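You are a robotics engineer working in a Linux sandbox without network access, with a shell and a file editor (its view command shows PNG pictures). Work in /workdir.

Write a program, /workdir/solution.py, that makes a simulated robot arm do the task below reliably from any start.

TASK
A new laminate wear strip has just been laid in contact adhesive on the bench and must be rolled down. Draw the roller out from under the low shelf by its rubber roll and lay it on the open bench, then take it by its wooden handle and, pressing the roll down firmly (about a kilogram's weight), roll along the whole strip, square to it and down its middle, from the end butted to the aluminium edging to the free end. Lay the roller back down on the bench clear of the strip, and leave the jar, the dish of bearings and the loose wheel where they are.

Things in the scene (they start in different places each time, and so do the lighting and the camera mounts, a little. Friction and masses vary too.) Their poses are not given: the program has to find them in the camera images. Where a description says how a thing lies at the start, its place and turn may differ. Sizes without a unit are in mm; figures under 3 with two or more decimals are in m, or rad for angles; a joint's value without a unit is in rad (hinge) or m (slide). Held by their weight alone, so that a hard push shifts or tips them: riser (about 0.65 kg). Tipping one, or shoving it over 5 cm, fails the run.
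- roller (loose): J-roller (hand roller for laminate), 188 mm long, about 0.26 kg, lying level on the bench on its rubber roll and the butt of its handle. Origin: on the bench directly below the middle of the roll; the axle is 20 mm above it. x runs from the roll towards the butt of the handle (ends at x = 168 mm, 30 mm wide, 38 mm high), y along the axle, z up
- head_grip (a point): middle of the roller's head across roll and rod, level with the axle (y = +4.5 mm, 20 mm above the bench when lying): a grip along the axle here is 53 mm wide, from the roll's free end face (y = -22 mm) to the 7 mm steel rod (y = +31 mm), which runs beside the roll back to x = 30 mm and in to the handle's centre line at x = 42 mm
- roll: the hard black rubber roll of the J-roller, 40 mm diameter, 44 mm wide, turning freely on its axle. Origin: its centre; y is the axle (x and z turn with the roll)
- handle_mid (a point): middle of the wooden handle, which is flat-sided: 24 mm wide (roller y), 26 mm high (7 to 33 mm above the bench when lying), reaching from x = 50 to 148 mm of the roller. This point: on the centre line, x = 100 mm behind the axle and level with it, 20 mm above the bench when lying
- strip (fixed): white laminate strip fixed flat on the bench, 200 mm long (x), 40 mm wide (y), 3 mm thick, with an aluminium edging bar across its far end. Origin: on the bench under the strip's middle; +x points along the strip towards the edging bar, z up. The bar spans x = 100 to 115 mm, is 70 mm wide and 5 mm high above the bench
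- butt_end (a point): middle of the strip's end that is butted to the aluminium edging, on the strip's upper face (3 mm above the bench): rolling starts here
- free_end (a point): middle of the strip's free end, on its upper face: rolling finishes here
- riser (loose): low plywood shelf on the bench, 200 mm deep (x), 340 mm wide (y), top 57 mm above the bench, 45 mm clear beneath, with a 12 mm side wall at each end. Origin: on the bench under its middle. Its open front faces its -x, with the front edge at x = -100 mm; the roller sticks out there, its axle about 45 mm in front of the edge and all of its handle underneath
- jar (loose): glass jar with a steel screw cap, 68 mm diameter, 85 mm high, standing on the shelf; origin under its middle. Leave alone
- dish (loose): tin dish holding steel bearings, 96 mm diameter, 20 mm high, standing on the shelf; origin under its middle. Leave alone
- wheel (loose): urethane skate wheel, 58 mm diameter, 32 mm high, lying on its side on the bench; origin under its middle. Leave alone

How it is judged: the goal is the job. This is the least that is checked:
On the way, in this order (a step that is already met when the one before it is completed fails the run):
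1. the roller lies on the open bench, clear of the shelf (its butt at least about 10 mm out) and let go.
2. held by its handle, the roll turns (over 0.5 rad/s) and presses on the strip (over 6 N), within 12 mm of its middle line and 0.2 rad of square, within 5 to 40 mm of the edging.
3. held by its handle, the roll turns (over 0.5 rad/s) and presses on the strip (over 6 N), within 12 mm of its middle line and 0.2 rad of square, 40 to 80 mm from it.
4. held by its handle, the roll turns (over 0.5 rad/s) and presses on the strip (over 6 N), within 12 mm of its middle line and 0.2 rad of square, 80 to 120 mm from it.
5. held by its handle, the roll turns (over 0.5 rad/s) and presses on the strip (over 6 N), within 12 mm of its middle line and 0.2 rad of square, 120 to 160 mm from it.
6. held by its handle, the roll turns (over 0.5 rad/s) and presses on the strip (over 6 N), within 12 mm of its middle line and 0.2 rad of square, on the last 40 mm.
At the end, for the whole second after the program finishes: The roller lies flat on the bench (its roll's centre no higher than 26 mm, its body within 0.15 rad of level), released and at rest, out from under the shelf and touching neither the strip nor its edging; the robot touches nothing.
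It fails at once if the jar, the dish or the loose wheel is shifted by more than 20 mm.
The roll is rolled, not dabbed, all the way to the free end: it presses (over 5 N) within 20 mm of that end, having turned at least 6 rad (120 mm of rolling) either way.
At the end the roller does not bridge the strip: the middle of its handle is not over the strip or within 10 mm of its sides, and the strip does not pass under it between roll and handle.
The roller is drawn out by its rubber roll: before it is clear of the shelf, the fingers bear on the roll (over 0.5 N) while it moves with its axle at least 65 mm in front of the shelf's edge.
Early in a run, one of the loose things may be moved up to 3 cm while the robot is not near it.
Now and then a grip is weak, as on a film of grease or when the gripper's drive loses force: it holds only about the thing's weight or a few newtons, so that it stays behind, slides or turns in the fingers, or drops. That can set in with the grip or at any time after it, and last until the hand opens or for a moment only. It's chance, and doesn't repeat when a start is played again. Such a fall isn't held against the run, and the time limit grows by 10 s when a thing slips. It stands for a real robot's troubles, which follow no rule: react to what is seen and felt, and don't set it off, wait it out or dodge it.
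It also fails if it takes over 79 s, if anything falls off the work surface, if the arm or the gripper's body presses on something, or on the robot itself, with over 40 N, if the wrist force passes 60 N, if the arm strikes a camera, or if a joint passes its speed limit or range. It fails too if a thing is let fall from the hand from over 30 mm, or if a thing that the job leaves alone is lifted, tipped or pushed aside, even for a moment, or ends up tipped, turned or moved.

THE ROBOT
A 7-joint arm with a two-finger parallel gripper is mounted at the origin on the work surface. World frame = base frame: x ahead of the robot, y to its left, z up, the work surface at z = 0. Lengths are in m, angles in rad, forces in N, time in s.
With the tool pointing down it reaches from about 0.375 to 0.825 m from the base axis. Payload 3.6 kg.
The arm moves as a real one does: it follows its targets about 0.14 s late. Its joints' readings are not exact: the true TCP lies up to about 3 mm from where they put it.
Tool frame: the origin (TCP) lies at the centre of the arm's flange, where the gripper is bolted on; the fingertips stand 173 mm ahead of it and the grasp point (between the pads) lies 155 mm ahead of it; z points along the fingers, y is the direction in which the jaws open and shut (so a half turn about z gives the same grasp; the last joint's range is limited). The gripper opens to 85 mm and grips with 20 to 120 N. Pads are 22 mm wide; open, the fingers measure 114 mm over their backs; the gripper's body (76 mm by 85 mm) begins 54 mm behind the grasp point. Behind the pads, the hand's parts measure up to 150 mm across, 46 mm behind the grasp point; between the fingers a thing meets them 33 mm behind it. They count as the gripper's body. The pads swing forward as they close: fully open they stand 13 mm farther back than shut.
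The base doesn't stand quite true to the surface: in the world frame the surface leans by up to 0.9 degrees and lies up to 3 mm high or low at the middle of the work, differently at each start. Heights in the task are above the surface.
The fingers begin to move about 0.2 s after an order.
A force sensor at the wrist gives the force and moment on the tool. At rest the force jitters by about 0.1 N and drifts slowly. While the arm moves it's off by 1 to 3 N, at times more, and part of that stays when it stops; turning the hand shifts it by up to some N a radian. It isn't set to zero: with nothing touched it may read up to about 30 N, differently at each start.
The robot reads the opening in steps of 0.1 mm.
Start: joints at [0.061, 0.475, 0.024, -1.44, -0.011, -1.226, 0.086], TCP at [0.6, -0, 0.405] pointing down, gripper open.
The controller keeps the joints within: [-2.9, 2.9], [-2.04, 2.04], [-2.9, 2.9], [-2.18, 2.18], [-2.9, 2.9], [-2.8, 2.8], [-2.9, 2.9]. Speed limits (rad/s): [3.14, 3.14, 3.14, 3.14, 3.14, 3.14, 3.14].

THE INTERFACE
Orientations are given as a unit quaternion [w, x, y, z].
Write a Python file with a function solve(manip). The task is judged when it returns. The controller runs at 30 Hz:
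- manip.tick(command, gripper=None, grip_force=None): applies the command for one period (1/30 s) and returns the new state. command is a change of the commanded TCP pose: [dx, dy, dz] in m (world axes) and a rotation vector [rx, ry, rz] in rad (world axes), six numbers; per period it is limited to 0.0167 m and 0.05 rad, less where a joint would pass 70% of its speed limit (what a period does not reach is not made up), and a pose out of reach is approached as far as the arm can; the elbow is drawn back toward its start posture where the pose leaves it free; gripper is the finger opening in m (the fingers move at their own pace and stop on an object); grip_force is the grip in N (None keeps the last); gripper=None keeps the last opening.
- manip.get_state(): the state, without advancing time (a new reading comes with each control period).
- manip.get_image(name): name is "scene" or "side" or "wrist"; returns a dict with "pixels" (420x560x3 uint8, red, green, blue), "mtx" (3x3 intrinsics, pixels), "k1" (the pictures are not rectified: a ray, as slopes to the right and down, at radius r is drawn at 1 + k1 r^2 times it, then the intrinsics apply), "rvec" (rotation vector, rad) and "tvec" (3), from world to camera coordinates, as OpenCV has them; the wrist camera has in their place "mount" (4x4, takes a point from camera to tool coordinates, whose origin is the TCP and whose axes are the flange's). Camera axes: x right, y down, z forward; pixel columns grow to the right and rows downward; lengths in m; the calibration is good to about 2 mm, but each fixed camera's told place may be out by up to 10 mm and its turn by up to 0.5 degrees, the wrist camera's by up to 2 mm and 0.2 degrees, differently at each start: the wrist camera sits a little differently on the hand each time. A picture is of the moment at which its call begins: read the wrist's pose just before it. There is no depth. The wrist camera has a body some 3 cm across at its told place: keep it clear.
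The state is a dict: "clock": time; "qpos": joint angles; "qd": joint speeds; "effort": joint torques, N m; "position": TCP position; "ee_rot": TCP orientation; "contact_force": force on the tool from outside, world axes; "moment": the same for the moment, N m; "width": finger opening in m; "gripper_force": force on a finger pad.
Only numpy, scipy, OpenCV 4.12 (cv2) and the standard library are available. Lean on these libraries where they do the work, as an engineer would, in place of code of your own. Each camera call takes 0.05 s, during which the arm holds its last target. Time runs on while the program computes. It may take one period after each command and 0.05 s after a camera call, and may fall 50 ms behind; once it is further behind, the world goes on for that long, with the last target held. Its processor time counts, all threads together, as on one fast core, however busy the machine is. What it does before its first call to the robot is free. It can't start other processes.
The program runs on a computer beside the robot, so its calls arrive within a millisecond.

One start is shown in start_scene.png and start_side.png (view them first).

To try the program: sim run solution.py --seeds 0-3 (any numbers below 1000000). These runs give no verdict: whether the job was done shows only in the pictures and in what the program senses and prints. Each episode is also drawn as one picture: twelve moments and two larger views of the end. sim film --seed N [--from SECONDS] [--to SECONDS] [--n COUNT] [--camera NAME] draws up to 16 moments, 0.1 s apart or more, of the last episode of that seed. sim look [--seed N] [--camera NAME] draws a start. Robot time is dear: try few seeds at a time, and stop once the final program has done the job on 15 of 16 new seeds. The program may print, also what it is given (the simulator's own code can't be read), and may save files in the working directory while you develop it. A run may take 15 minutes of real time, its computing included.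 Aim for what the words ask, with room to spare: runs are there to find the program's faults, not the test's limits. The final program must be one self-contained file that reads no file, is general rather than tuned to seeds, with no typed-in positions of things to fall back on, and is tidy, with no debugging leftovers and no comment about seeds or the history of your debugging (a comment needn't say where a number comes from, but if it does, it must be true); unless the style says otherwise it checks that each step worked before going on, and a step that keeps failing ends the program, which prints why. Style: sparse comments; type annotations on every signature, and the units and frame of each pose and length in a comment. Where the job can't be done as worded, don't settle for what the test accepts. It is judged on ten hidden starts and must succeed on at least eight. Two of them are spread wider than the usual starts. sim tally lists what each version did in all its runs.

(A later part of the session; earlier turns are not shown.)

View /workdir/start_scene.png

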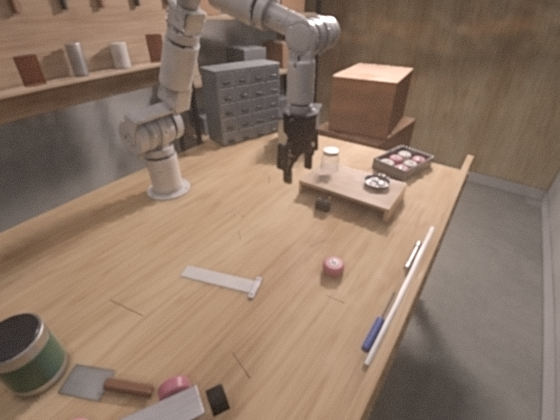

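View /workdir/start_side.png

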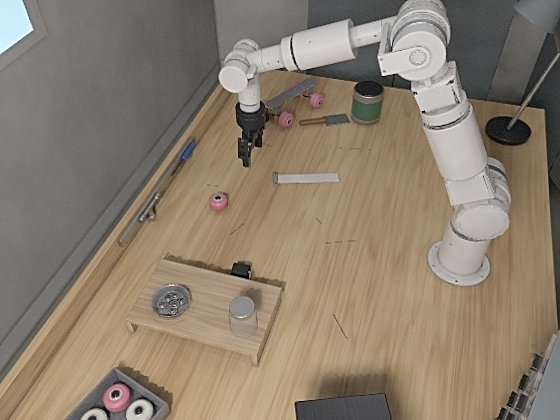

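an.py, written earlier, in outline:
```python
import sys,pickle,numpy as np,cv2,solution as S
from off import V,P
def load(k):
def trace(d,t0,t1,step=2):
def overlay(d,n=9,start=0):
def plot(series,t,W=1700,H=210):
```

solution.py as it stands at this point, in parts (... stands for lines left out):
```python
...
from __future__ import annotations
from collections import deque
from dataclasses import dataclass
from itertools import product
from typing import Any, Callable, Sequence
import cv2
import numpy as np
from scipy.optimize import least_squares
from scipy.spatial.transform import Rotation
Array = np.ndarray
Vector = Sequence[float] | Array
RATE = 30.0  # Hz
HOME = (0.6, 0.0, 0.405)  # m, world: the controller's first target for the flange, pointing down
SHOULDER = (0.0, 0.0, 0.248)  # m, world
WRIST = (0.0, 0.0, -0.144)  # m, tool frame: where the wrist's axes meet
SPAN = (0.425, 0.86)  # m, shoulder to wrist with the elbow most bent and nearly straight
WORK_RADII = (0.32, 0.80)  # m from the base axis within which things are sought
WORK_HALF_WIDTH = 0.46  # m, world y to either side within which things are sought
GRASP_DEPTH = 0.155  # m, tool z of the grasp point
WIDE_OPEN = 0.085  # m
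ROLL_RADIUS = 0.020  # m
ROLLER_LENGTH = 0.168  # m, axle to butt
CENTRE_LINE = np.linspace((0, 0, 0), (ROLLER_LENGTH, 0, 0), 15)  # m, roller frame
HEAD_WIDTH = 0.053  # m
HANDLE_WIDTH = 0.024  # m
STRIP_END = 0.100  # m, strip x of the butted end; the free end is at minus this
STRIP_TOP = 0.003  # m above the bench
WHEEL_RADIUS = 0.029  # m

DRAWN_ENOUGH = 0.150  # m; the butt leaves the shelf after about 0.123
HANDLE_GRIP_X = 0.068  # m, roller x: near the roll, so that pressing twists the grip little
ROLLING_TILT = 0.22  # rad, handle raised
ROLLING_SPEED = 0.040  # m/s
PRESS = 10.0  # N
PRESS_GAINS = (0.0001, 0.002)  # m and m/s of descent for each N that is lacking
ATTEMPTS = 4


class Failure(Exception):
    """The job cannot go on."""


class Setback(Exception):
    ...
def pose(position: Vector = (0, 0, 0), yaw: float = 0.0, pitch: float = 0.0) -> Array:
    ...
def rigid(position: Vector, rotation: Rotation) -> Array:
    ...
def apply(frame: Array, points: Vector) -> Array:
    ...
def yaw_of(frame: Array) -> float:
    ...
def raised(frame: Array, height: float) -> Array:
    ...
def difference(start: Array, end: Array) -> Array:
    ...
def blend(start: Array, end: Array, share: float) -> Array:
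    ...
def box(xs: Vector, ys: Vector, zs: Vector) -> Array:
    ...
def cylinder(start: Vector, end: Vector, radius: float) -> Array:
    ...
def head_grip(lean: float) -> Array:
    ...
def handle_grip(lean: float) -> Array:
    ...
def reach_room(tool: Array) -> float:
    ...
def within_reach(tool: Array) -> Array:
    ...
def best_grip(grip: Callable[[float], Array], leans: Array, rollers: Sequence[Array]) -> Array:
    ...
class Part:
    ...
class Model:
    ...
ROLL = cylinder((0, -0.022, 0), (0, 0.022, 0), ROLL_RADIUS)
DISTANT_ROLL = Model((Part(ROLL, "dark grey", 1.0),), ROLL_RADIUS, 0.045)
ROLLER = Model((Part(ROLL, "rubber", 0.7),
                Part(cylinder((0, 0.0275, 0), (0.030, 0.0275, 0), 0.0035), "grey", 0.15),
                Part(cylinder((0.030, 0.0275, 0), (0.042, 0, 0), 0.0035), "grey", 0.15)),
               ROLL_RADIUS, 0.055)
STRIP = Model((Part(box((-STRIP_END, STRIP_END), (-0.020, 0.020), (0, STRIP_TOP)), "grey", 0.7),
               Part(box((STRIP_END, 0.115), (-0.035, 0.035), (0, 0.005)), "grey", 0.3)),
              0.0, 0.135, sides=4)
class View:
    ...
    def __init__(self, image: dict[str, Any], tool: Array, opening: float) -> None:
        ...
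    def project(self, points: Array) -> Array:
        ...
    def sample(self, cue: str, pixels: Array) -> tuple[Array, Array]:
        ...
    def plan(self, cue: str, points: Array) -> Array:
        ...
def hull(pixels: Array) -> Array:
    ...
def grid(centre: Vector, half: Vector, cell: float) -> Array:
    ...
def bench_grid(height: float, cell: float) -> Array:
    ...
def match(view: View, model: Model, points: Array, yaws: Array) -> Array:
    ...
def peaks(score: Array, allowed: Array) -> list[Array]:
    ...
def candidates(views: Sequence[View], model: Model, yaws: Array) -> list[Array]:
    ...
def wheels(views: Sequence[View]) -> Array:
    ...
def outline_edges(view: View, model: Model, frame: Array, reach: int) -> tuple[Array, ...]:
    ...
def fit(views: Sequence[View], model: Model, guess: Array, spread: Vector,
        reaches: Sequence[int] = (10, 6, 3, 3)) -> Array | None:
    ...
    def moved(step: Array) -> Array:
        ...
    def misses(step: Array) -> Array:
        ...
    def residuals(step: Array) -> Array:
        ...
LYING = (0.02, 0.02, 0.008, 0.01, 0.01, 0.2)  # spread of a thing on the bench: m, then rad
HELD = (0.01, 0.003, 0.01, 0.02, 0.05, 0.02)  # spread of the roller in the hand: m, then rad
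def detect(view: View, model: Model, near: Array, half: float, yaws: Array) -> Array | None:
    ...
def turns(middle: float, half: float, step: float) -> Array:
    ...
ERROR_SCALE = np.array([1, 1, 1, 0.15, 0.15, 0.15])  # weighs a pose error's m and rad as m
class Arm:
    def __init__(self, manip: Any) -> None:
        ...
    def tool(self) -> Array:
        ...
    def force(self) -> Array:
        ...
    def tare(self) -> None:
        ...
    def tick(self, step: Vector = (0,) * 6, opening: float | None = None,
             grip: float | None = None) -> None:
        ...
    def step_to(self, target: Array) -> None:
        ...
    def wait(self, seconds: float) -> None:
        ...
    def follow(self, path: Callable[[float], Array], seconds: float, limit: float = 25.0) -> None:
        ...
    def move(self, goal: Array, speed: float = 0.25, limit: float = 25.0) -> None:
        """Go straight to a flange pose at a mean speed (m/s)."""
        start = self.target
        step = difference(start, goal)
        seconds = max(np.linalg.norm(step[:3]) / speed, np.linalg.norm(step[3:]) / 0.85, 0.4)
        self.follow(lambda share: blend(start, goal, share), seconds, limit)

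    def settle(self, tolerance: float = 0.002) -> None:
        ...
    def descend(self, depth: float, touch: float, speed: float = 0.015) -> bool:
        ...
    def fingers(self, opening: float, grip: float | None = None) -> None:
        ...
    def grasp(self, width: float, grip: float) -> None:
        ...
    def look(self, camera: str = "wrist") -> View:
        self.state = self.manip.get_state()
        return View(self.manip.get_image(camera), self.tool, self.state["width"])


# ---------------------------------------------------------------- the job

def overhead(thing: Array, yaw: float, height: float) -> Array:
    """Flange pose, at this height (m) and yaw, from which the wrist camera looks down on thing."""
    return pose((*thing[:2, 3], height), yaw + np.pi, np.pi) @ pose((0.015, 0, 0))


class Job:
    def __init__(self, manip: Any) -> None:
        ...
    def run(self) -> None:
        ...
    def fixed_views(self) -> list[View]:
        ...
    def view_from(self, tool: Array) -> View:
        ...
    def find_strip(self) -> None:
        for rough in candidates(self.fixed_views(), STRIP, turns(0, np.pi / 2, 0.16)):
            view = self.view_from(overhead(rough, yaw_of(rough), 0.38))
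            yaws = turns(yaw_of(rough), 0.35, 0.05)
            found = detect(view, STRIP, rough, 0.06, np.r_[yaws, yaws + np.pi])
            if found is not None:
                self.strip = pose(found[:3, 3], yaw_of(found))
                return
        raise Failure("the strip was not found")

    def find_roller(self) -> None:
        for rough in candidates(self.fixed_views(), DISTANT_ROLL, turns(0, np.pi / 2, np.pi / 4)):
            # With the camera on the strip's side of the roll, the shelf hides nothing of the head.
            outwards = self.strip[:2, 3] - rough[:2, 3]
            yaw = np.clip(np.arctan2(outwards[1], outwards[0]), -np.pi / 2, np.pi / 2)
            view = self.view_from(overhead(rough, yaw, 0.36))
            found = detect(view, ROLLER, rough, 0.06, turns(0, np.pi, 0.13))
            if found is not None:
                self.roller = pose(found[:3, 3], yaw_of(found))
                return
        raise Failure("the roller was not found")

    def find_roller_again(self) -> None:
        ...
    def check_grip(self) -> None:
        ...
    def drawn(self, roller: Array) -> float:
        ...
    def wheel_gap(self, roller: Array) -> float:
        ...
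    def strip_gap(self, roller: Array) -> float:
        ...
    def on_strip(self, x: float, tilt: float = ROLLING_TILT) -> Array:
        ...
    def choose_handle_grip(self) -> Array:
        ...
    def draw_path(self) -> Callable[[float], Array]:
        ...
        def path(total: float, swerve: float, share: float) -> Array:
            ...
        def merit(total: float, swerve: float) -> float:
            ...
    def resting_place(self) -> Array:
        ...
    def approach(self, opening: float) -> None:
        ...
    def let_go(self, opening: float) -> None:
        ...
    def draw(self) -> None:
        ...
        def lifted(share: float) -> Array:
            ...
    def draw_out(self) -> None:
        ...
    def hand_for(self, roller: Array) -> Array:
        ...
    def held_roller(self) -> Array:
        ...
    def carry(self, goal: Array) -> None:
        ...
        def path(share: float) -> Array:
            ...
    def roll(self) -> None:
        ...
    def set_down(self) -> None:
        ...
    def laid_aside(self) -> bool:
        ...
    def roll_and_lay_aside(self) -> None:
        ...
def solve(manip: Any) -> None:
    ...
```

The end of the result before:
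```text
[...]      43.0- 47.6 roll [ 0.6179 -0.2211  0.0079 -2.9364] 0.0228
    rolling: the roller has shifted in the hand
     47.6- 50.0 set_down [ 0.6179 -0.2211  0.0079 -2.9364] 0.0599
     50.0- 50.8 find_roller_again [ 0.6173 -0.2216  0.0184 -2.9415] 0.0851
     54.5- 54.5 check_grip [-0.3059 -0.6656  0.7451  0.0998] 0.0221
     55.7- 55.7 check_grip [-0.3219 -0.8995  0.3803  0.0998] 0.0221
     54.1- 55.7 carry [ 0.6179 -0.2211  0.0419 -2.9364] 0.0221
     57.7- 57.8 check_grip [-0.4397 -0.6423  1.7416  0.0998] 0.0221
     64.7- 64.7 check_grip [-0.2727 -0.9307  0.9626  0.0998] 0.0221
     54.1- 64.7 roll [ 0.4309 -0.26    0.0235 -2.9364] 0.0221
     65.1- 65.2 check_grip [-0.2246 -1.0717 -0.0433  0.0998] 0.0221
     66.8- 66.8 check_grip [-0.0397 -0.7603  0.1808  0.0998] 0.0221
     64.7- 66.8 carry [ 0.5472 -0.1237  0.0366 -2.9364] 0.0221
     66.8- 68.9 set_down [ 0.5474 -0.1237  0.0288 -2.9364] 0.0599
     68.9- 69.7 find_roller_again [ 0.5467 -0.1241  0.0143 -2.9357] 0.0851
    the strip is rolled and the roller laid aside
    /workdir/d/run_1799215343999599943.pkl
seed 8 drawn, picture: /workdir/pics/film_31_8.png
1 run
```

```bash
cd /workdir; python3 -c "
from an import *
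o=[]
for k in('066107','599943'):
  d=load(k);t,e,g=errs(d);F=g('contact_force');F=F-F[3]
  o.append(plot([('F xyz',F,-10,30),('grip force, width',np.c_[g('gripper_force'),g('width')*1000],0,120),('z',g('position')[:,2]*1000,160,200)],t))
cv2.imwrite('m.png',np.vstack(o))"
```

View /workdir/m.png

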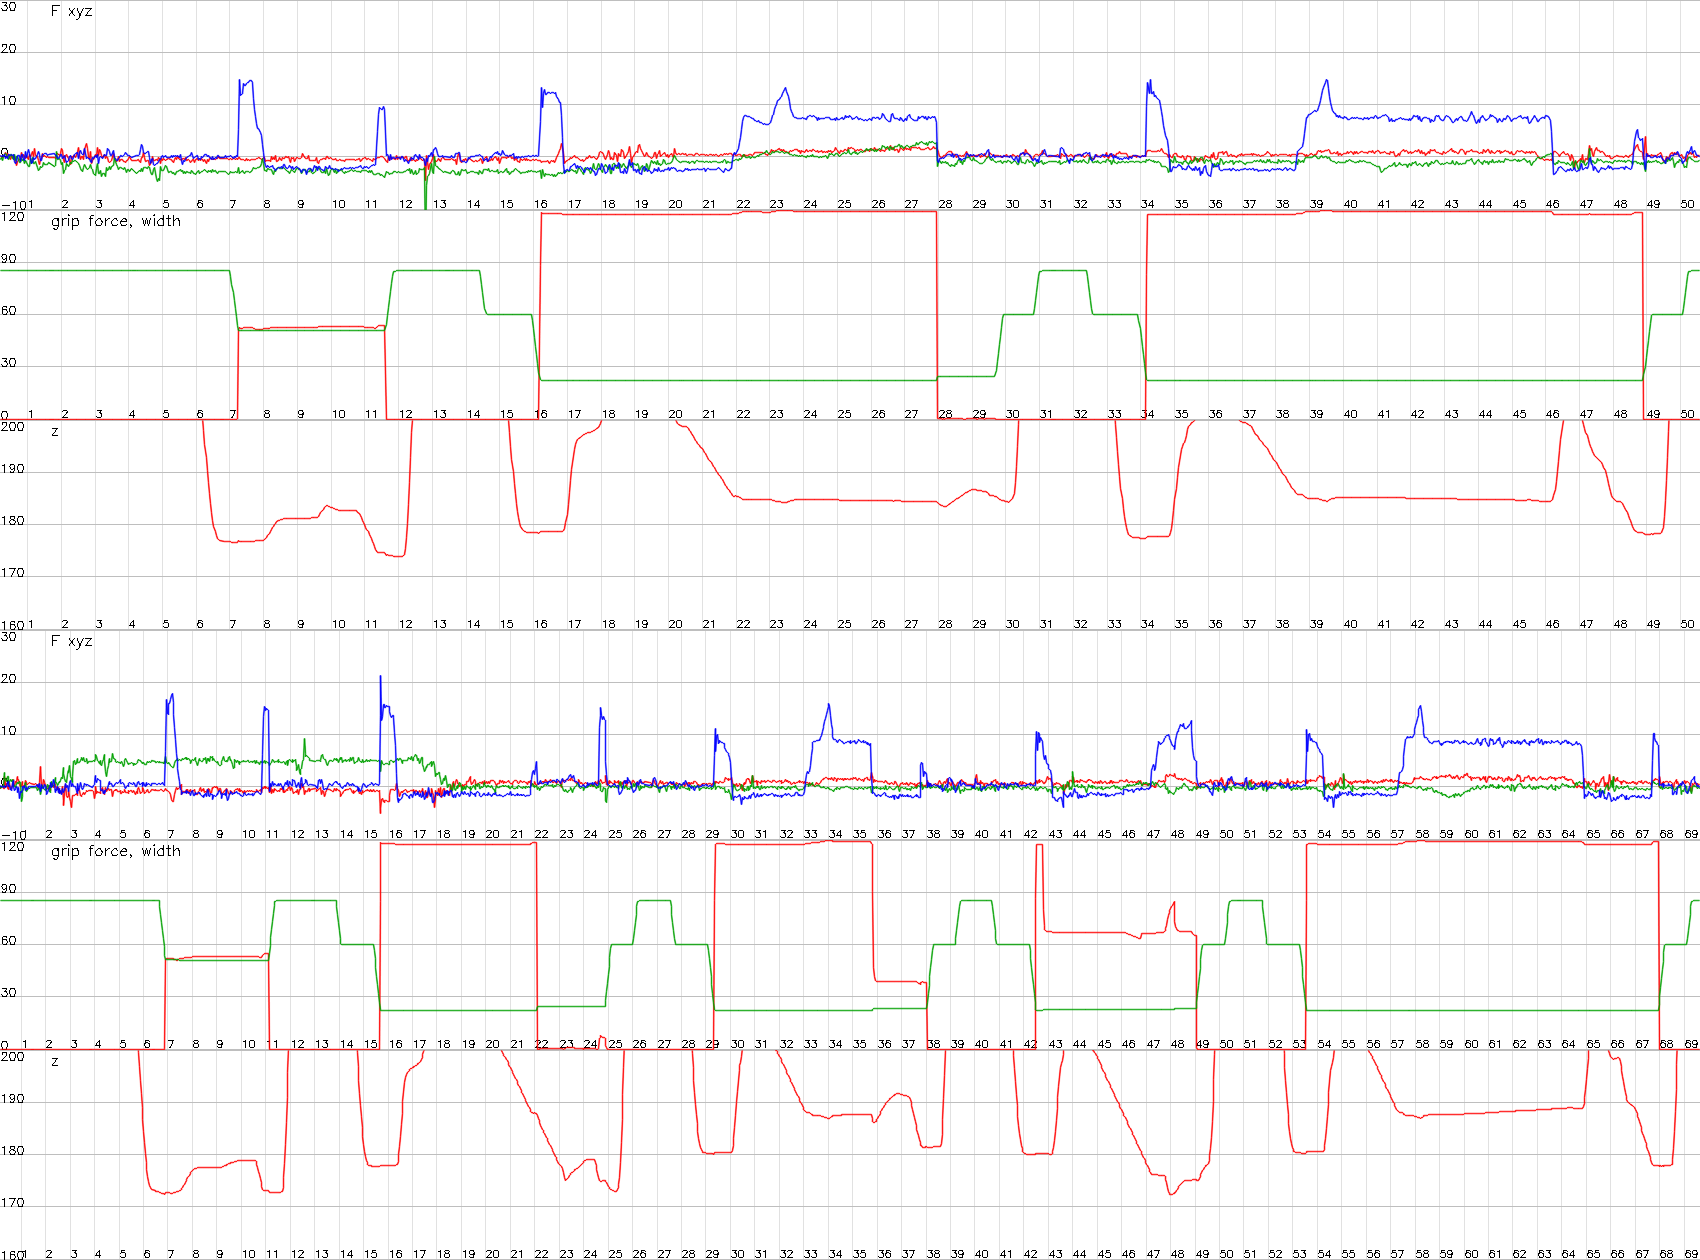

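```bash
cd /workdir; python3 - <<'E'
s=open('solution.py').read()
def R(a,b):
    global s
    assert s.count(a)==1,(a,s.count(a)); s=s.replace(a,b)
R('''        seconds = max(np.linalg.norm(step[:3]) / speed, np.linalg.norm(step[3:]) / 0.85, 0.4)
''','''        way, turn = np.linalg.norm(step[:3]), np.linalg.norm(step[3:])
        seconds = max(way / speed, turn / 0.85, 2.2 * np.sqrt(way), 0.4)
''')
R("ATTEMPTS = 4","ATTEMPTS = 5")
open('solution.py','w').write(s)
E
cat > syn.py <<'E'
import solution as S, numpy as np, time
rng=np.random.default_rng(0); np.set_printoptions(precision=3,suppress=True)
bad=0;N=0;T=0
for k in range(250):
    j=S.Job.__new__(S.Job); j.shift=np.zeros(3)
    j.roller=j.start=S.pose((rng.uniform(.37,.68),rng.uniform(.09,.37),.02),np.pi/2+rng.uniform(-.4,.4))
    j.strip=S.pose((rng.uniform(.4,.65),rng.uniform(-.36,-.09),0),rng.uniform(-.5,.5))
    j.wheels=np.array([[rng.uniform(.67,.8),rng.uniform(-.06,.13)]])
    if np.linalg.norm(j.roller[:2,3])<.42 or np.linalg.norm(S.apply(j.strip,(-.1,0,0)))<.37 or j.wheel_gap(j.roller)<.07 or j.roller[1,3]-j.strip[1,3]<.24: continue
    N+=1;t=time.time()
    j.grip=S.best_grip(S.head_grip,np.arange(.25,-.11,-.05),[j.roller]); p=j.draw_path(); T=max(T,time.time()-t)
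    ps=[p(u) for u in np.linspace(0,1,20)]
    r1=min(S.reach_room(q@j.grip) for q in ps); wg=min(map(j.wheel_gap,ps)); sg=j.strip_gap(ps[-1]); dr=j.drawn(ps[-1])
    j.roller=ps[-1]; j.grip=j.choose_handle_grip()
    r2=[S.reach_room(q@j.grip) for q in (j.roller,j.on_strip(.09),j.on_strip(-.1),j.on_strip(-.1,0))]
    e=j.resting_place()
    if r1<-.004 or wg<.055 or sg<.03 or min(r2[:3])<-.004 or S.reach_room(e@j.grip)<0 or j.wheel_gap(e)<.06 or j.strip_gap(e)<.045 or j.drawn(e)<.17:
        bad+=1; print(j.start[:2,3],round(S.yaw_of(j.start),2),j.strip[:2,3],np.array([r1,wg,sg,dr]),np.array(r2),np.array([S.reach_room(e@j.grip),j.wheel_gap(e),j.strip_gap(e),j.drawn(e)]))
print(bad,N,T)
E
python3 syn.py; sed -n 1,400p solution.py
```

```text
0 218 0.0069484710693359375
"""Draw a J-roller from under a shelf, roll a laminate strip down with it and lay it aside.

Lengths are in m, angles in rad, forces in N. A pose is a 4x4 matrix, in the world frame
unless a comment names another.
Roller frame: origin at the roll's centre, x towards the butt, y along the axle, z up.
Strip frame: origin on the bench under its middle, x towards the edging, z up.
Tool frame: origin at the flange, z along the fingers, y across the jaws, camera on the +x side.
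"""
from __future__ import annotations

from collections import deque
from dataclasses import dataclass
from itertools import product
from typing import Any, Callable, Sequence

import cv2
import numpy as np
from scipy.optimize import least_squares
from scipy.spatial.transform import Rotation

Array = np.ndarray
Vector = Sequence[float] | Array

RATE = 30.0  # Hz
HOME = (0.6, 0.0, 0.405)  # m, world: the controller's first target for the flange, pointing down
SHOULDER = (0.0, 0.0, 0.248)  # m, world
WRIST = (0.0, 0.0, -0.144)  # m, tool frame: where the wrist's axes meet
SPAN = (0.425, 0.86)  # m, shoulder to wrist with the elbow most bent and nearly straight
WORK_RADII = (0.32, 0.80)  # m from the base axis within which things are sought
WORK_HALF_WIDTH = 0.46  # m, world y to either side within which things are sought
GRASP_DEPTH = 0.155  # m, tool z of the grasp point
WIDE_OPEN = 0.085  # m
ROLL_RADIUS = 0.020  # m
ROLLER_LENGTH = 0.168  # m, axle to butt
CENTRE_LINE = np.linspace((0, 0, 0), (ROLLER_LENGTH, 0, 0), 15)  # m, roller frame
HEAD_WIDTH = 0.053  # m
HANDLE_WIDTH = 0.024  # m
STRIP_END = 0.100  # m, strip x of the butted end; the free end is at minus this
STRIP_TOP = 0.003  # m above the bench
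WHEEL_RADIUS = 0.029  # m

DRAWN_ENOUGH = 0.150  # m; the butt leaves the shelf after about 0.123
HANDLE_GRIP_X = 0.068  # m, roller x: near the roll, so that pressing twists the grip little
ROLLING_TILT = 0.22  # rad, handle raised
ROLLING_SPEED = 0.040  # m/s
PRESS = 10.0  # N
PRESS_GAINS = (0.0001, 0.002)  # m and m/s of descent for each N that is lacking
ATTEMPTS = 5


class Failure(Exception):
    """The job cannot go on."""


class Setback(Exception):
    """A step went wrong in a way that a fresh grasp may mend."""


# ---------------------------------------------------------------- geometry

def pose(position: Vector = (0, 0, 0), yaw: float = 0.0, pitch: float = 0.0) -> Array:
    """Pose at position (m, parent frame), turned by yaw about z, then by pitch about its y."""
    result = np.eye(4)
    result[:3, :3] = Rotation.from_euler("ZY", [yaw, pitch]).as_matrix()
    result[:3, 3] = position
    return result


def rigid(position: Vector, rotation: Rotation) -> Array:
    """Pose from a position (m) and a rotation, both in the parent frame."""
    result = pose(position)
    result[:3, :3] = rotation.as_matrix()
    return result


def apply(frame: Array, points: Vector) -> Array:
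    """Points (m) given in frame, expressed in its parent."""
    return np.asarray(points) @ frame[:3, :3].T + frame[:3, 3]


def yaw_of(frame: Array) -> float:
    return float(np.arctan2(frame[1, 0], frame[0, 0]))


def raised(frame: Array, height: float) -> Array:
    """The pose shifted by height (m) along world z."""
    return pose((0, 0, height)) @ frame


def difference(start: Array, end: Array) -> Array:
    """Shift (m) and rotation vector (rad) from start to end, in world axes."""
    turn = Rotation.from_matrix(end[:3, :3] @ start[:3, :3].T)
    return np.r_[end[:3, 3] - start[:3, 3], turn.as_rotvec()]


def blend(start: Array, end: Array, share: float) -> Array:
    step = difference(start, end) * share
    turn = Rotation.from_rotvec(step[3:]) * Rotation.from_matrix(start[:3, :3])
    return rigid(start[:3, 3] + step[:3], turn)


def box(xs: Vector, ys: Vector, zs: Vector) -> Array:
    """Corners of a box from its limits (m)."""
    return np.array(list(product(xs, ys, zs)), float)


def cylinder(start: Vector, end: Vector, radius: float) -> Array:
    """Rim points of a level cylinder between two points (m)."""
    across = np.cross(np.subtract(end, start), (0, 0, 1))
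    angle = np.linspace(0, 2 * np.pi, 36, endpoint=False)[:, None]
    rim = radius * (np.cos(angle) * across / np.linalg.norm(across) + np.sin(angle) * (0, 0, 1))
    return np.vstack([rim + start, rim + end])


def head_grip(lean: float) -> Array:
    """Tool pose in the roller frame for a grip along the axle, leaning away from the butt."""
    return pose((0, 0.0045, 0.005), pitch=np.pi - lean) @ pose((0, 0, -GRASP_DEPTH))


def handle_grip(lean: float) -> Array:
    """Tool pose in the roller frame for a grip across the handle, leaning towards the roll."""
    return pose((HANDLE_GRIP_X, 0, 0.0065), pitch=np.pi - lean) @ pose((0, 0, -GRASP_DEPTH))


def reach_room(tool: Array) -> float:
    """By how much (m) a flange pose lies inside the arm's reach; negative if outside."""
    span = np.linalg.norm(apply(tool, WRIST) - SHOULDER)
    return min(span - SPAN[0], SPAN[1] - span)


def within_reach(tool: Array) -> Array:
    """The flange pose, shifted radially into the arm's reach if need be."""
    wrist = apply(tool, WRIST) - SHOULDER
    radius = np.linalg.norm(wrist[:2])
    limits = np.sqrt(np.maximum((np.array(SPAN) + (0.015, -0.015)) ** 2 - wrist[2] ** 2, 0))
    return pose((*wrist[:2] * (np.clip(radius, *limits) / radius - 1), 0)) @ tool


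def best_grip(grip: Callable[[float], Array], leans: Array, rollers: Sequence[Array]) -> Array:
    """The grip that best keeps these world poses of the roller in reach; early leans win ties."""
    return max(map(grip, leans),
               key=lambda tool: min(0.015, *(reach_room(roller @ tool) for roller in rollers)))


# ---------------------------------------------------------------- vision

@dataclass(frozen=True)
class Part:
    points: Array  # m, in the thing's frame; their hull is the part
    cue: str  # the View map in which it stands out
    weight: float


@dataclass(frozen=True)
class Model:
    parts: tuple[Part, ...]
    height: float  # m, of its origin above the bench
    size: float  # m, radius about its origin that holds all parts and a border
    sides: int = 3  # of its outline's four sides, how many must show in a picture


ROLL = cylinder((0, -0.022, 0), (0, 0.022, 0), ROLL_RADIUS)
DISTANT_ROLL = Model((Part(ROLL, "dark grey", 1.0),), ROLL_RADIUS, 0.045)
ROLLER = Model((Part(ROLL, "rubber", 0.7),
                Part(cylinder((0, 0.0275, 0), (0.030, 0.0275, 0), 0.0035), "grey", 0.15),
                Part(cylinder((0.030, 0.0275, 0), (0.042, 0, 0), 0.0035), "grey", 0.15)),
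               ROLL_RADIUS, 0.055)
STRIP = Model((Part(box((-STRIP_END, STRIP_END), (-0.020, 0.020), (0, STRIP_TOP)), "grey", 0.7),
               Part(box((STRIP_END, 0.115), (-0.035, 0.035), (0, 0.005)), "grey", 0.3)),
              0.0, 0.135, sides=4)


class View:
    """One picture, its camera, and colour cues that run from 0 on bare wood to about 1."""

    def __init__(self, image: dict[str, Any], tool: Array, opening: float) -> None:
        """tool: world pose of the flange; opening: of the fingers, m."""
        self.matrix = np.asarray(image["mtx"], float)
        self.k1 = float(image["k1"])
        self.tool = tool
        self.free = np.ones(image["pixels"].shape[:2], np.uint8)
        if "mount" in image:
            self.from_world = np.linalg.inv(tool @ image["mount"])
            for side in (-1, 1):
                inner = side * (opening / 2 - 0.002)
                for finger in (box((-0.013, 0.013), (inner, inner + side * 0.018), (0.12, 0.174)),
                               box((-0.021, 0.021), (inner, side * 0.078), (0.09, 0.135)),
                               box((-0.021, 0.021), (inner, side * 0.008), (0.09, 0.112))):
                    cv2.fillConvexPoly(self.free, hull(self.project(apply(tool, finger))), 0)
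        else:
            self.from_world = rigid(image["tvec"], Rotation.from_rotvec(image["rvec"]))
        pixels = cv2.GaussianBlur(image["pixels"].astype(np.float32), (0, 0), 0.7)
        red, green, blue = cv2.split(np.log(pixels + 20))
        warmth = red - blue
        wood = (warmth > np.percentile(warmth[::4, ::4], 50)) & (self.free > 0)
        grey = np.clip(1 - warmth / np.percentile(warmth[wood][::16], 30), 0, 1)
        dark = np.clip(np.median(green[wood][::16]) - green, -0.5, 1.0)
        self.maps = {"grey": grey,
                     "dark grey": np.minimum(2 * grey, 1) * np.clip(3 * dark, 0, 1),
                     "rubber": (grey * np.clip(1 + 3 * dark, 0, 1) + 0.5 * dark) / 1.3,
                     "pink": red + blue - 2 * green}

    def project(self, points: Array) -> Array:
        """Pixels of world points (m)."""
        local = apply(self.from_world, points)
        slope = local[..., :2] / np.maximum(local[..., 2:], 1e-3)
        squared = np.minimum((slope ** 2).sum(-1, keepdims=True), 2.0)
        return slope * (1 + self.k1 * squared) * np.diag(self.matrix)[:2] + self.matrix[:2, 2]

    def sample(self, cue: str, pixels: Array) -> tuple[Array, Array]:
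        """A cue at a 2-D array of pixels, and where it is in the picture and not hidden."""
        pixels = pixels.astype(np.float32)
        return (cv2.remap(self.maps[cue], pixels, None, cv2.INTER_LINEAR),
                cv2.remap(self.free, pixels, None, cv2.INTER_NEAREST) > 0)

    def plan(self, cue: str, points: Array) -> Array:
        """A cue as seen on a grid of world points (m), 0 where unseen."""
        values, seen = self.sample(cue, self.project(points))
        return values * seen


def hull(pixels: Array) -> Array:
    return cv2.convexHull(np.round(pixels).astype(np.int32))


def grid(centre: Vector, half: Vector, cell: float) -> Array:
    """Level grid of world points (m) about centre, with x along its columns and y down its rows."""
    xs, ys = (c + np.arange(-h, h, cell) for c, h in zip(centre, half))
    return np.stack(np.broadcast_arrays(xs[None], ys[:, None], centre[2]), -1)


def bench_grid(height: float, cell: float) -> Array:
    """Grid (m, world) over all of the bench in front of the arm."""
    return grid((0.55, 0.0, height), (0.37, WORK_HALF_WIDTH + 0.12), cell)


def match(view: View, model: Model, points: Array, yaws: Array) -> Array:
    """Contrast between the model's footprint and its border, for each yaw and grid point."""
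    cell = points[0, 1, 0] - points[0, 0, 0]
    radius = int(model.size / cell)
    border = np.ones((2 * round(0.008 / cell) + 1,) * 2, np.uint8)
    plans = {cue: view.plan(cue, points) for cue in {part.cue for part in model.parts}}
    scores = np.zeros((len(yaws), *points.shape[:2]), np.float32)
    for score, yaw in zip(scores, yaws):
        masks = np.zeros((len(model.parts), 2 * radius + 1, 2 * radius + 1), np.uint8)
        for mask, part in zip(masks, model.parts):
            corners = apply(pose(yaw=yaw), part.points)[:, :2] / cell + radius
            cv2.fillConvexPoly(mask, hull(corners), 1)
        kernels = dict.fromkeys(plans, 0.0)
        for mask, part in zip(masks, model.parts):
            ring = cv2.dilate(mask, border) > masks.max(0)
            kernels[part.cue] += part.weight * (mask / mask.sum() - ring / ring.sum())
        for cue, kernel in kernels.items():
            score += cv2.filter2D(plans[cue], -1, kernel.astype(np.float32))
    return scores


def peaks(score: Array, allowed: Array) -> list[Array]:
    """Row and column of the three highest local maxima, highest first."""
    found = np.argwhere(allowed & (score == cv2.dilate(score, np.ones((15, 15), np.uint8))))
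    return sorted(found, key=lambda peak: -score[tuple(peak)])[:3]


def candidates(views: Sequence[View], model: Model, yaws: Array) -> list[Array]:
    """Rough poses within reach on which the fixed cameras agree, best first."""
    points = bench_grid(model.height, 0.005)
    slack = np.ones((5, 5), np.uint8)
    each = np.array([[cv2.dilate(score, slack) for score in match(view, model, points, yaws)]
                     for view in views])
    scores = each.min(0) + 0.15 * each.max(0)
    best = cv2.GaussianBlur(scores.max(0), (0, 0), 1.0)
    radius = np.linalg.norm(points[..., :2], axis=-1)
    workable = ((radius > WORK_RADII[0]) & (radius < WORK_RADII[1])
                & (np.abs(points[..., 1]) < WORK_HALF_WIDTH))
    return [pose(points[row, column], yaws[scores[:, row, column].argmax()])
            for row, column in peaks(best, workable)]


def wheels(views: Sequence[View]) -> Array:
    """World xy (m) of every pink wheel, once for each camera that sees it."""
    points = bench_grid(0.02, 0.005)
    found = []
    for view in views:
        pink = (view.plan("pink", points) > 0.2).astype(np.uint8)
        _, _, stats, centres = cv2.connectedComponentsWithStats(pink)
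        found += [points[round(row), round(column), :2]
                  for (column, row), area in zip(centres[1:], stats[1:, cv2.CC_STAT_AREA])
                  if area > 30]
    return np.reshape(found, (-1, 2))


def outline_edges(view: View, model: Model, frame: Array, reach: int) -> tuple[Array, ...]:
    """Points of the model's visible outline (m, its own frame), their outward normals, the edge
    pixels found within reach pixels of them, and whether each of those is a clear edge."""
    drawn = [view.project(apply(frame, part.points)) for part in model.parts]
    offsets = np.arange(-reach - 2, reach + 2.1, 0.5)
    found = []
    for part, pixels in zip(model.parts, drawn):
        order = cv2.convexHull(pixels.astype(np.float32), returnPoints=False)[:, 0]
        order = np.r_[order, order[0]]
        sides = np.diff(pixels[order], axis=0)
        lengths = np.linalg.norm(sides, axis=1)
        run = np.r_[0, lengths.cumsum()]
        along = np.arange(0.5, run[-1], 3.0)
        points = np.column_stack([np.interp(along, run, c) for c in part.points[order].T])
        side = np.searchsorted(run, along) - 1
        normals = sides[side, ::-1] * (1, -1) / lengths[side, None]
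        centres = view.project(apply(frame, points))
        lines = centres[:, None] + offsets[:, None] * normals[:, None]
        profiles, seen = view.sample(part.cue, lines)
        usable = seen.all(1)
        for other in drawn:
            if other is not pixels:
                polygon = hull(other)
                usable &= [cv2.pointPolygonTest(polygon, tuple(c), True) < -3 for c in centres]
        drop = profiles[:, :-8] - profiles[:, 8:]
        edges = centres + offsets[4 + drop.argmax(1), None] * normals
        found.append([a[usable] for a in (points, normals, edges, drop.max(1) > 0.1)])
    return tuple(np.concatenate(column) for column in zip(*found))


def fit(views: Sequence[View], model: Model, guess: Array, spread: Vector,
        reaches: Sequence[int] = (10, 6, 3, 3)) -> Array | None:
    """World pose that lays the model's outline on the pictures' edges, or None if there is none.
    spread: how far guess may be off along (m) and about (rad) its own axes."""
    def moved(step: Array) -> Array:
        return guess @ rigid(step[:3] * spread[:3], Rotation.from_rotvec(step[3:] * spread[3:]))

    def misses(step: Array) -> Array:
        frame = moved(step)
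        return np.concatenate([((view.project(apply(frame, points)) - edges) * normals).sum(1)
                               for view, (points, normals, edges, _) in zip(views, outlines)])

    def residuals(step: Array) -> Array:
        errors = misses(step)[clear]
        return np.r_[errors / (1 + (errors / (0.4 * reach)) ** 2) ** 0.35, 3 * step]

    step = np.zeros(6)
    for reach in reaches:
        outlines = [outline_edges(view, model, moved(step), reach) for view in views]
        clear = np.concatenate([outline[3] for outline in outlines])
        if clear.sum() < 25:
            return None
        step = least_squares(residuals, step, method="lm", xtol=1e-3, ftol=1e-3).x
    agrees = clear & (np.abs(misses(step)) < 2.5)
    normals = np.concatenate([outline[1] for outline in outlines])
    sides = (normals @ [(1, -1, 0, 0), (0, 0, 1, -1)]).argmax(1)
    support = np.bincount(sides, agrees, 4) / np.maximum(np.bincount(sides, minlength=4), 4)
    return moved(step) if agrees.mean() > 0.5 and (support > 0.3).sum() >= model.sides else None


LYING = (0.02, 0.02, 0.008, 0.01, 0.01, 0.2)  # spread of a thing on the bench: m, then rad
HELD = (0.01, 0.003, 0.01, 0.02, 0.05, 0.02)  # spread of the roller in the hand: m, then rad


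def detect(view: View, model: Model, near: Array, half: float, yaws: Array) -> Array | None:
    """World pose of a thing lying within half (m) of the pose near, at one of about these yaws."""
    points = grid((*near[:2, 3], model.height), (half + model.size,) * 2, model.size / 30)
    scores = match(view, model, points, yaws)
    best = scores.max(0)
    for row, column in peaks(best, best > 0.15):
        guess = pose(points[row, column], yaws[scores[:, row, column].argmax()])
        found = fit([view], model, guess, LYING)
        if found is not None:
            return found
    return None


def turns(middle: float, half: float, step: float) -> Array:
    """Yaws (rad) to either side of middle."""
    return middle + np.arange(-half, half, step)


# ---------------------------------------------------------------- the arm

ERROR_SCALE = np.array([1, 1, 1, 0.15, 0.15, 0.15])  # weighs a pose error's m and rad as m


class Arm:
    def __init__(self, manip: Any) -> None:
        self.manip = manip
        self.state = manip.get_state()
        self.target = pose(HOME, np.pi, np.pi)  # world pose of the flange
        self.forces = deque([self.state["contact_force"]], maxlen=5)
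        self.zero = np.zeros(3)  # N, world axes: the reading when nothing is touched
        self.holding: float | None = None  # m, the opening that the held thing should keep
        self.tare()

    @property
    def tool(self) -> Array:
        """Measured world pose of the flange."""
        turn = Rotation.from_quat(np.roll(self.state["ee_rot"], -1))
        return rigid(self.state["position"], turn)

    @property
    def force(self) -> Array:
        """Force on the tool (N, world axes) since the last tare."""
        return self.state["contact_force"] - self.zero

    def tare(self) -> None:
```

```bash
cd /workdir; python3 - <<'E'
s=open('solution.py').read()
def R(a,b):
    global s
    assert s.count(a)==1,(a,s.count(a)); s=s.replace(a,b)
def B(a,b,new):
    global s
    i=s.index(a); j=s.index(b,i); s=s[:i]+new+s[j:]
B("def fit(","LYING =",'''def fit(view: View, model: Model, guess: Array, spread: Vector,
        reaches: Sequence[int] = (10, 6, 3, 3)) -> Array | None:
    """World pose that lays the model's outline on the picture's edges, or None if there is none.
    spread: how far guess may be off along (m) and about (rad) its own axes.
    reaches: how far (pixels) edges are sought in each round."""
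    def moved(step: Array) -> Array:
        return guess @ rigid(step[:3] * spread[:3], Rotation.from_rotvec(step[3:] * spread[3:]))

    def misses(step: Array) -> Array:
        return ((view.project(apply(moved(step), points)) - edges) * normals).sum(1)

    def residuals(step: Array) -> Array:
        errors = misses(step)[clear]
        return np.r_[errors / (1 + (errors / (0.4 * reach)) ** 2) ** 0.35, 3 * step]

    step = np.zeros(6)
    for reach in reaches:
        points, normals, edges, clear = outline_edges(view, model, moved(step), reach)
        if clear.sum() < 25:
            return None
        step = least_squares(residuals, step, method="lm", xtol=1e-3, ftol=1e-3).x
    agrees = clear & (np.abs(misses(step)) < 2.5)
    sides = (normals @ [(1, -1, 0, 0), (0, 0, 1, -1)]).argmax(1)
    support = np.bincount(sides, agrees, 4) / np.maximum(np.bincount(sides, minlength=4), 4)
    return moved(step) if agrees.mean() > 0.5 and (support > 0.3).sum() >= model.sides else None


''')
s=s.replace("fit([view],","fit(view,")
R('''def overhead(''','''def tries(roughs: Sequence[Array]) -> list[tuple[Array, Array]]:
    """Each rough world pose with a shift of the viewpoint (tool frame); the best gets two looks."""
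    looks = [(rough, pose()) for rough in roughs]
    return looks[:1] + [(rough, pose((0.02, 0.04, -0.05))) for rough in roughs[:1]] + looks[1:]


def overhead(''')
R('''        for rough in candidates(self.fixed_views(), STRIP, turns(0, np.pi / 2, 0.16)):
            view = self.view_from(overhead(rough, yaw_of(rough), 0.38))''','''        roughs = candidates(self.fixed_views(), STRIP, turns(0, np.pi / 2, 0.16))
        for rough, aside in tries(roughs):
            view = self.view_from(overhead(rough, yaw_of(rough), 0.38) @ aside)''')
R('''        for rough in candidates(self.fixed_views(), DISTANT_ROLL, turns(0, np.pi / 2, np.pi / 4)):
''','''        roughs = candidates(self.fixed_views(), DISTANT_ROLL, turns(0, np.pi / 2, np.pi / 4))
        for rough, aside in tries(roughs):
''')
R("overhead(rough, yaw, 0.36))","overhead(rough, yaw, 0.36) @ aside)")
R("colour cues that run from 0 on bare wood to about 1","colour cues that are near 0 on bare wood and high on things")
R('"""Grid (m, world) over all of the bench in front of the arm."""','"""Grid (m, world) over the arm\'s work area, at this height (m) and with this cell (m)."""')
open('solution.py','w').write(s)
E
cat > marg.py <<'E'
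from an import *
import glob,sys
for f in sorted(glob.glob('d/run*'))[int(sys.argv[1]):]:
    d=pickle.load(open(f,'rb')); out=[]
    for (i,name,g,r,a),M,yw in zip(d['fits'][:2],(S.STRIP,S.ROLLER),(S.turns(0,np.pi,.05),S.turns(0,np.pi,.13))):
        if name!=('STRIP' if M is S.STRIP else 'ROLLER') or r is None: out.append('??'); continue
        pts=S.grid((*g[:2,3],M.height),(.06+M.size,)*2,M.size/30); sc=S.match(V(d['ims'][i]),M,pts,yw).max((1,2))
        far=np.abs(np.angle(np.exp(1j*(yw-S.yaw_of(r)))))>.6
        out.append(np.array([sc.max(),sc[far].max()]))
    print(f[-10:-4],*out,''.join('-' if x[3] is None else '+' for x in d['fits']))
E
python3 marg.py 2; python3 mk.py none; sim run dev_none.py --seeds 100-103 | grep -v "check_grip\|carry\|set_down"
```

```text
287030 [0.709 0.608] [0.622 0.441] ++++++++
155376 [0.751 0.622] [0.605 0.423] ++++++---
160153 [0.748 0.621] [0.61  0.424] +++++++++++
822527 [0.731 0.652] [0.657 0.457] +++++++++++
008658 [0.711 0.592] [0.629 0.448] +++++++++++
061746 [0.716 0.62 ] [0.557 0.409] +++++++++++
728535 [0.726 0.61 ] [0.625 0.451] +++++++++++++
971910 [0.737 0.617] [0.657 0.445] +++++++++++++++++
066107 [0.754 0.619] [0.656 0.457] +++++++++++++++++
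599943 [0.72 0.59] [0.674 0.46 ] ++++++++++++++++++++++++++
seed 100: ran (34.16 s, 0.09 s of it while the program computed)
  peaks (forces smoothed over 0.04 s; joint_speed as a share of its limit): {'wrist_N': 14.64, 'joint_speed': 0.59}
  printed:
      0.0-  1.1 find_strip [ 0.5468 -0.1272  0.0019 -0.3166] 0.0855
      1.1-  3.1 find_roller [0.5969 0.2389 0.0184 1.6759] 0.0855
      3.1- 10.6 draw [0.6168 0.0399 0.0172 1.671 ] 0.0512
     11.8- 12.8 find_roller_again [0.6189 0.0393 0.0152 1.682 ] 0.0851
     16.2- 27.9 roll [ 0.4499 -0.0954  0.0222  2.825 ] 0.0221
     32.0- 32.9 find_roller_again [ 0.6185 -0.0351  0.0147  2.8142] 0.0851
    the strip is rolled and the roller laid aside
    /workdir/d/run_1799215441853193013.pkl
seed 101: ran (35.13 s, 0.13 s of it while the program computed)
  peaks (forces smoothed over 0.04 s; joint_speed as a share of its limit): {'wrist_N': 20.67, 'joint_speed': 0.6}
  printed:
      0.0-  1.3 find_strip [ 0.5583 -0.1457  0.001   0.0719] 0.0855
      1.3-  3.6 find_roller [0.4678 0.2982 0.0139 1.56  ] 0.0855
      3.6- 10.7 draw [0.4671 0.0983 0.0132 1.5657] 0.0509
     11.9- 12.9 find_roller_again [0.4675 0.0966 0.0119 1.5727] 0.0851
     16.3- 28.8 roll [ 0.4566 -0.153   0.0198 -3.0697] 0.0221
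     33.0- 33.8 find_roller_again [ 0.5894 -0.0331  0.0135 -3.0519] 0.0851
    the strip is rolled and the roller laid aside
    /workdir/d/run_1799215438920570635.pkl
seed 102: ran (35.67 s, 0.13 s of it while the program computed)
  peaks (forces smoothed over 0.04 s; joint_speed as a share of its limit): {'wrist_N': 14.62, 'joint_speed': 0.56}
  printed:
      0.0-  1.2 find_strip [ 0.6077 -0.1023 -0.0023 -0.1363] 0.0855
      1.2-  3.3 find_roller [0.5759 0.2495 0.0142 1.5629] 0.0855
      3.3- 10.9 draw [0.5752 0.0495 0.0144 1.5656] 0.0512
     12.1- 13.2 find_roller_again [0.5766 0.0467 0.0107 1.5593] 0.0851
     16.5- 29.8 roll [ 0.5067 -0.0884  0.0166  3.0053] 0.0224
     33.5- 34.4 find_roller_again [0.5818 0.0121 0.0093 3.0136] 0.0851
    the strip is rolled and the roller laid aside
    /workdir/d/run_1799215439273977058.pkl
seed 103: ran (35.7 s, 0.13 s of it while the program computed)
  peaks (forces smoothed over 0.04 s; joint_speed as a share of its limit): {'wrist_N': 18.53, 'joint_speed': 0.6}
  printed:
      0.0-  1.7 find_strip [ 0.5319 -0.2987 -0.0013  0.2574] 0.0855
      1.7-  4.0 find_roller [0.4614 0.1092 0.0136 1.7091] 0.0855
      4.0- 11.2 draw [ 0.4865 -0.0892  0.0143  1.6958] 0.051
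     12.3- 13.4 find_roller_again [ 0.4875 -0.0916  0.0132  1.6845] 0.0851
     16.7- 29.4 roll [ 0.4333 -0.3247  0.0187 -2.8841] 0.0221
     33.5- 34.4 find_roller_again [ 0.5419 -0.1824  0.0116 -2.8675] 0.0851
    the strip is rolled and the roller laid aside
    /workdir/d/run_1799215439507392895.pkl
seed 100 drawn, picture: /workdir/pics/film_35_100.png
seed 101 drawn, picture: /workdir/pics/film_35_101.png
seed 102 drawn, picture: /workdir/pics/film_35_102.png
seed 103 drawn, picture: /workdir/pics/film_35_103.png
4 run
```

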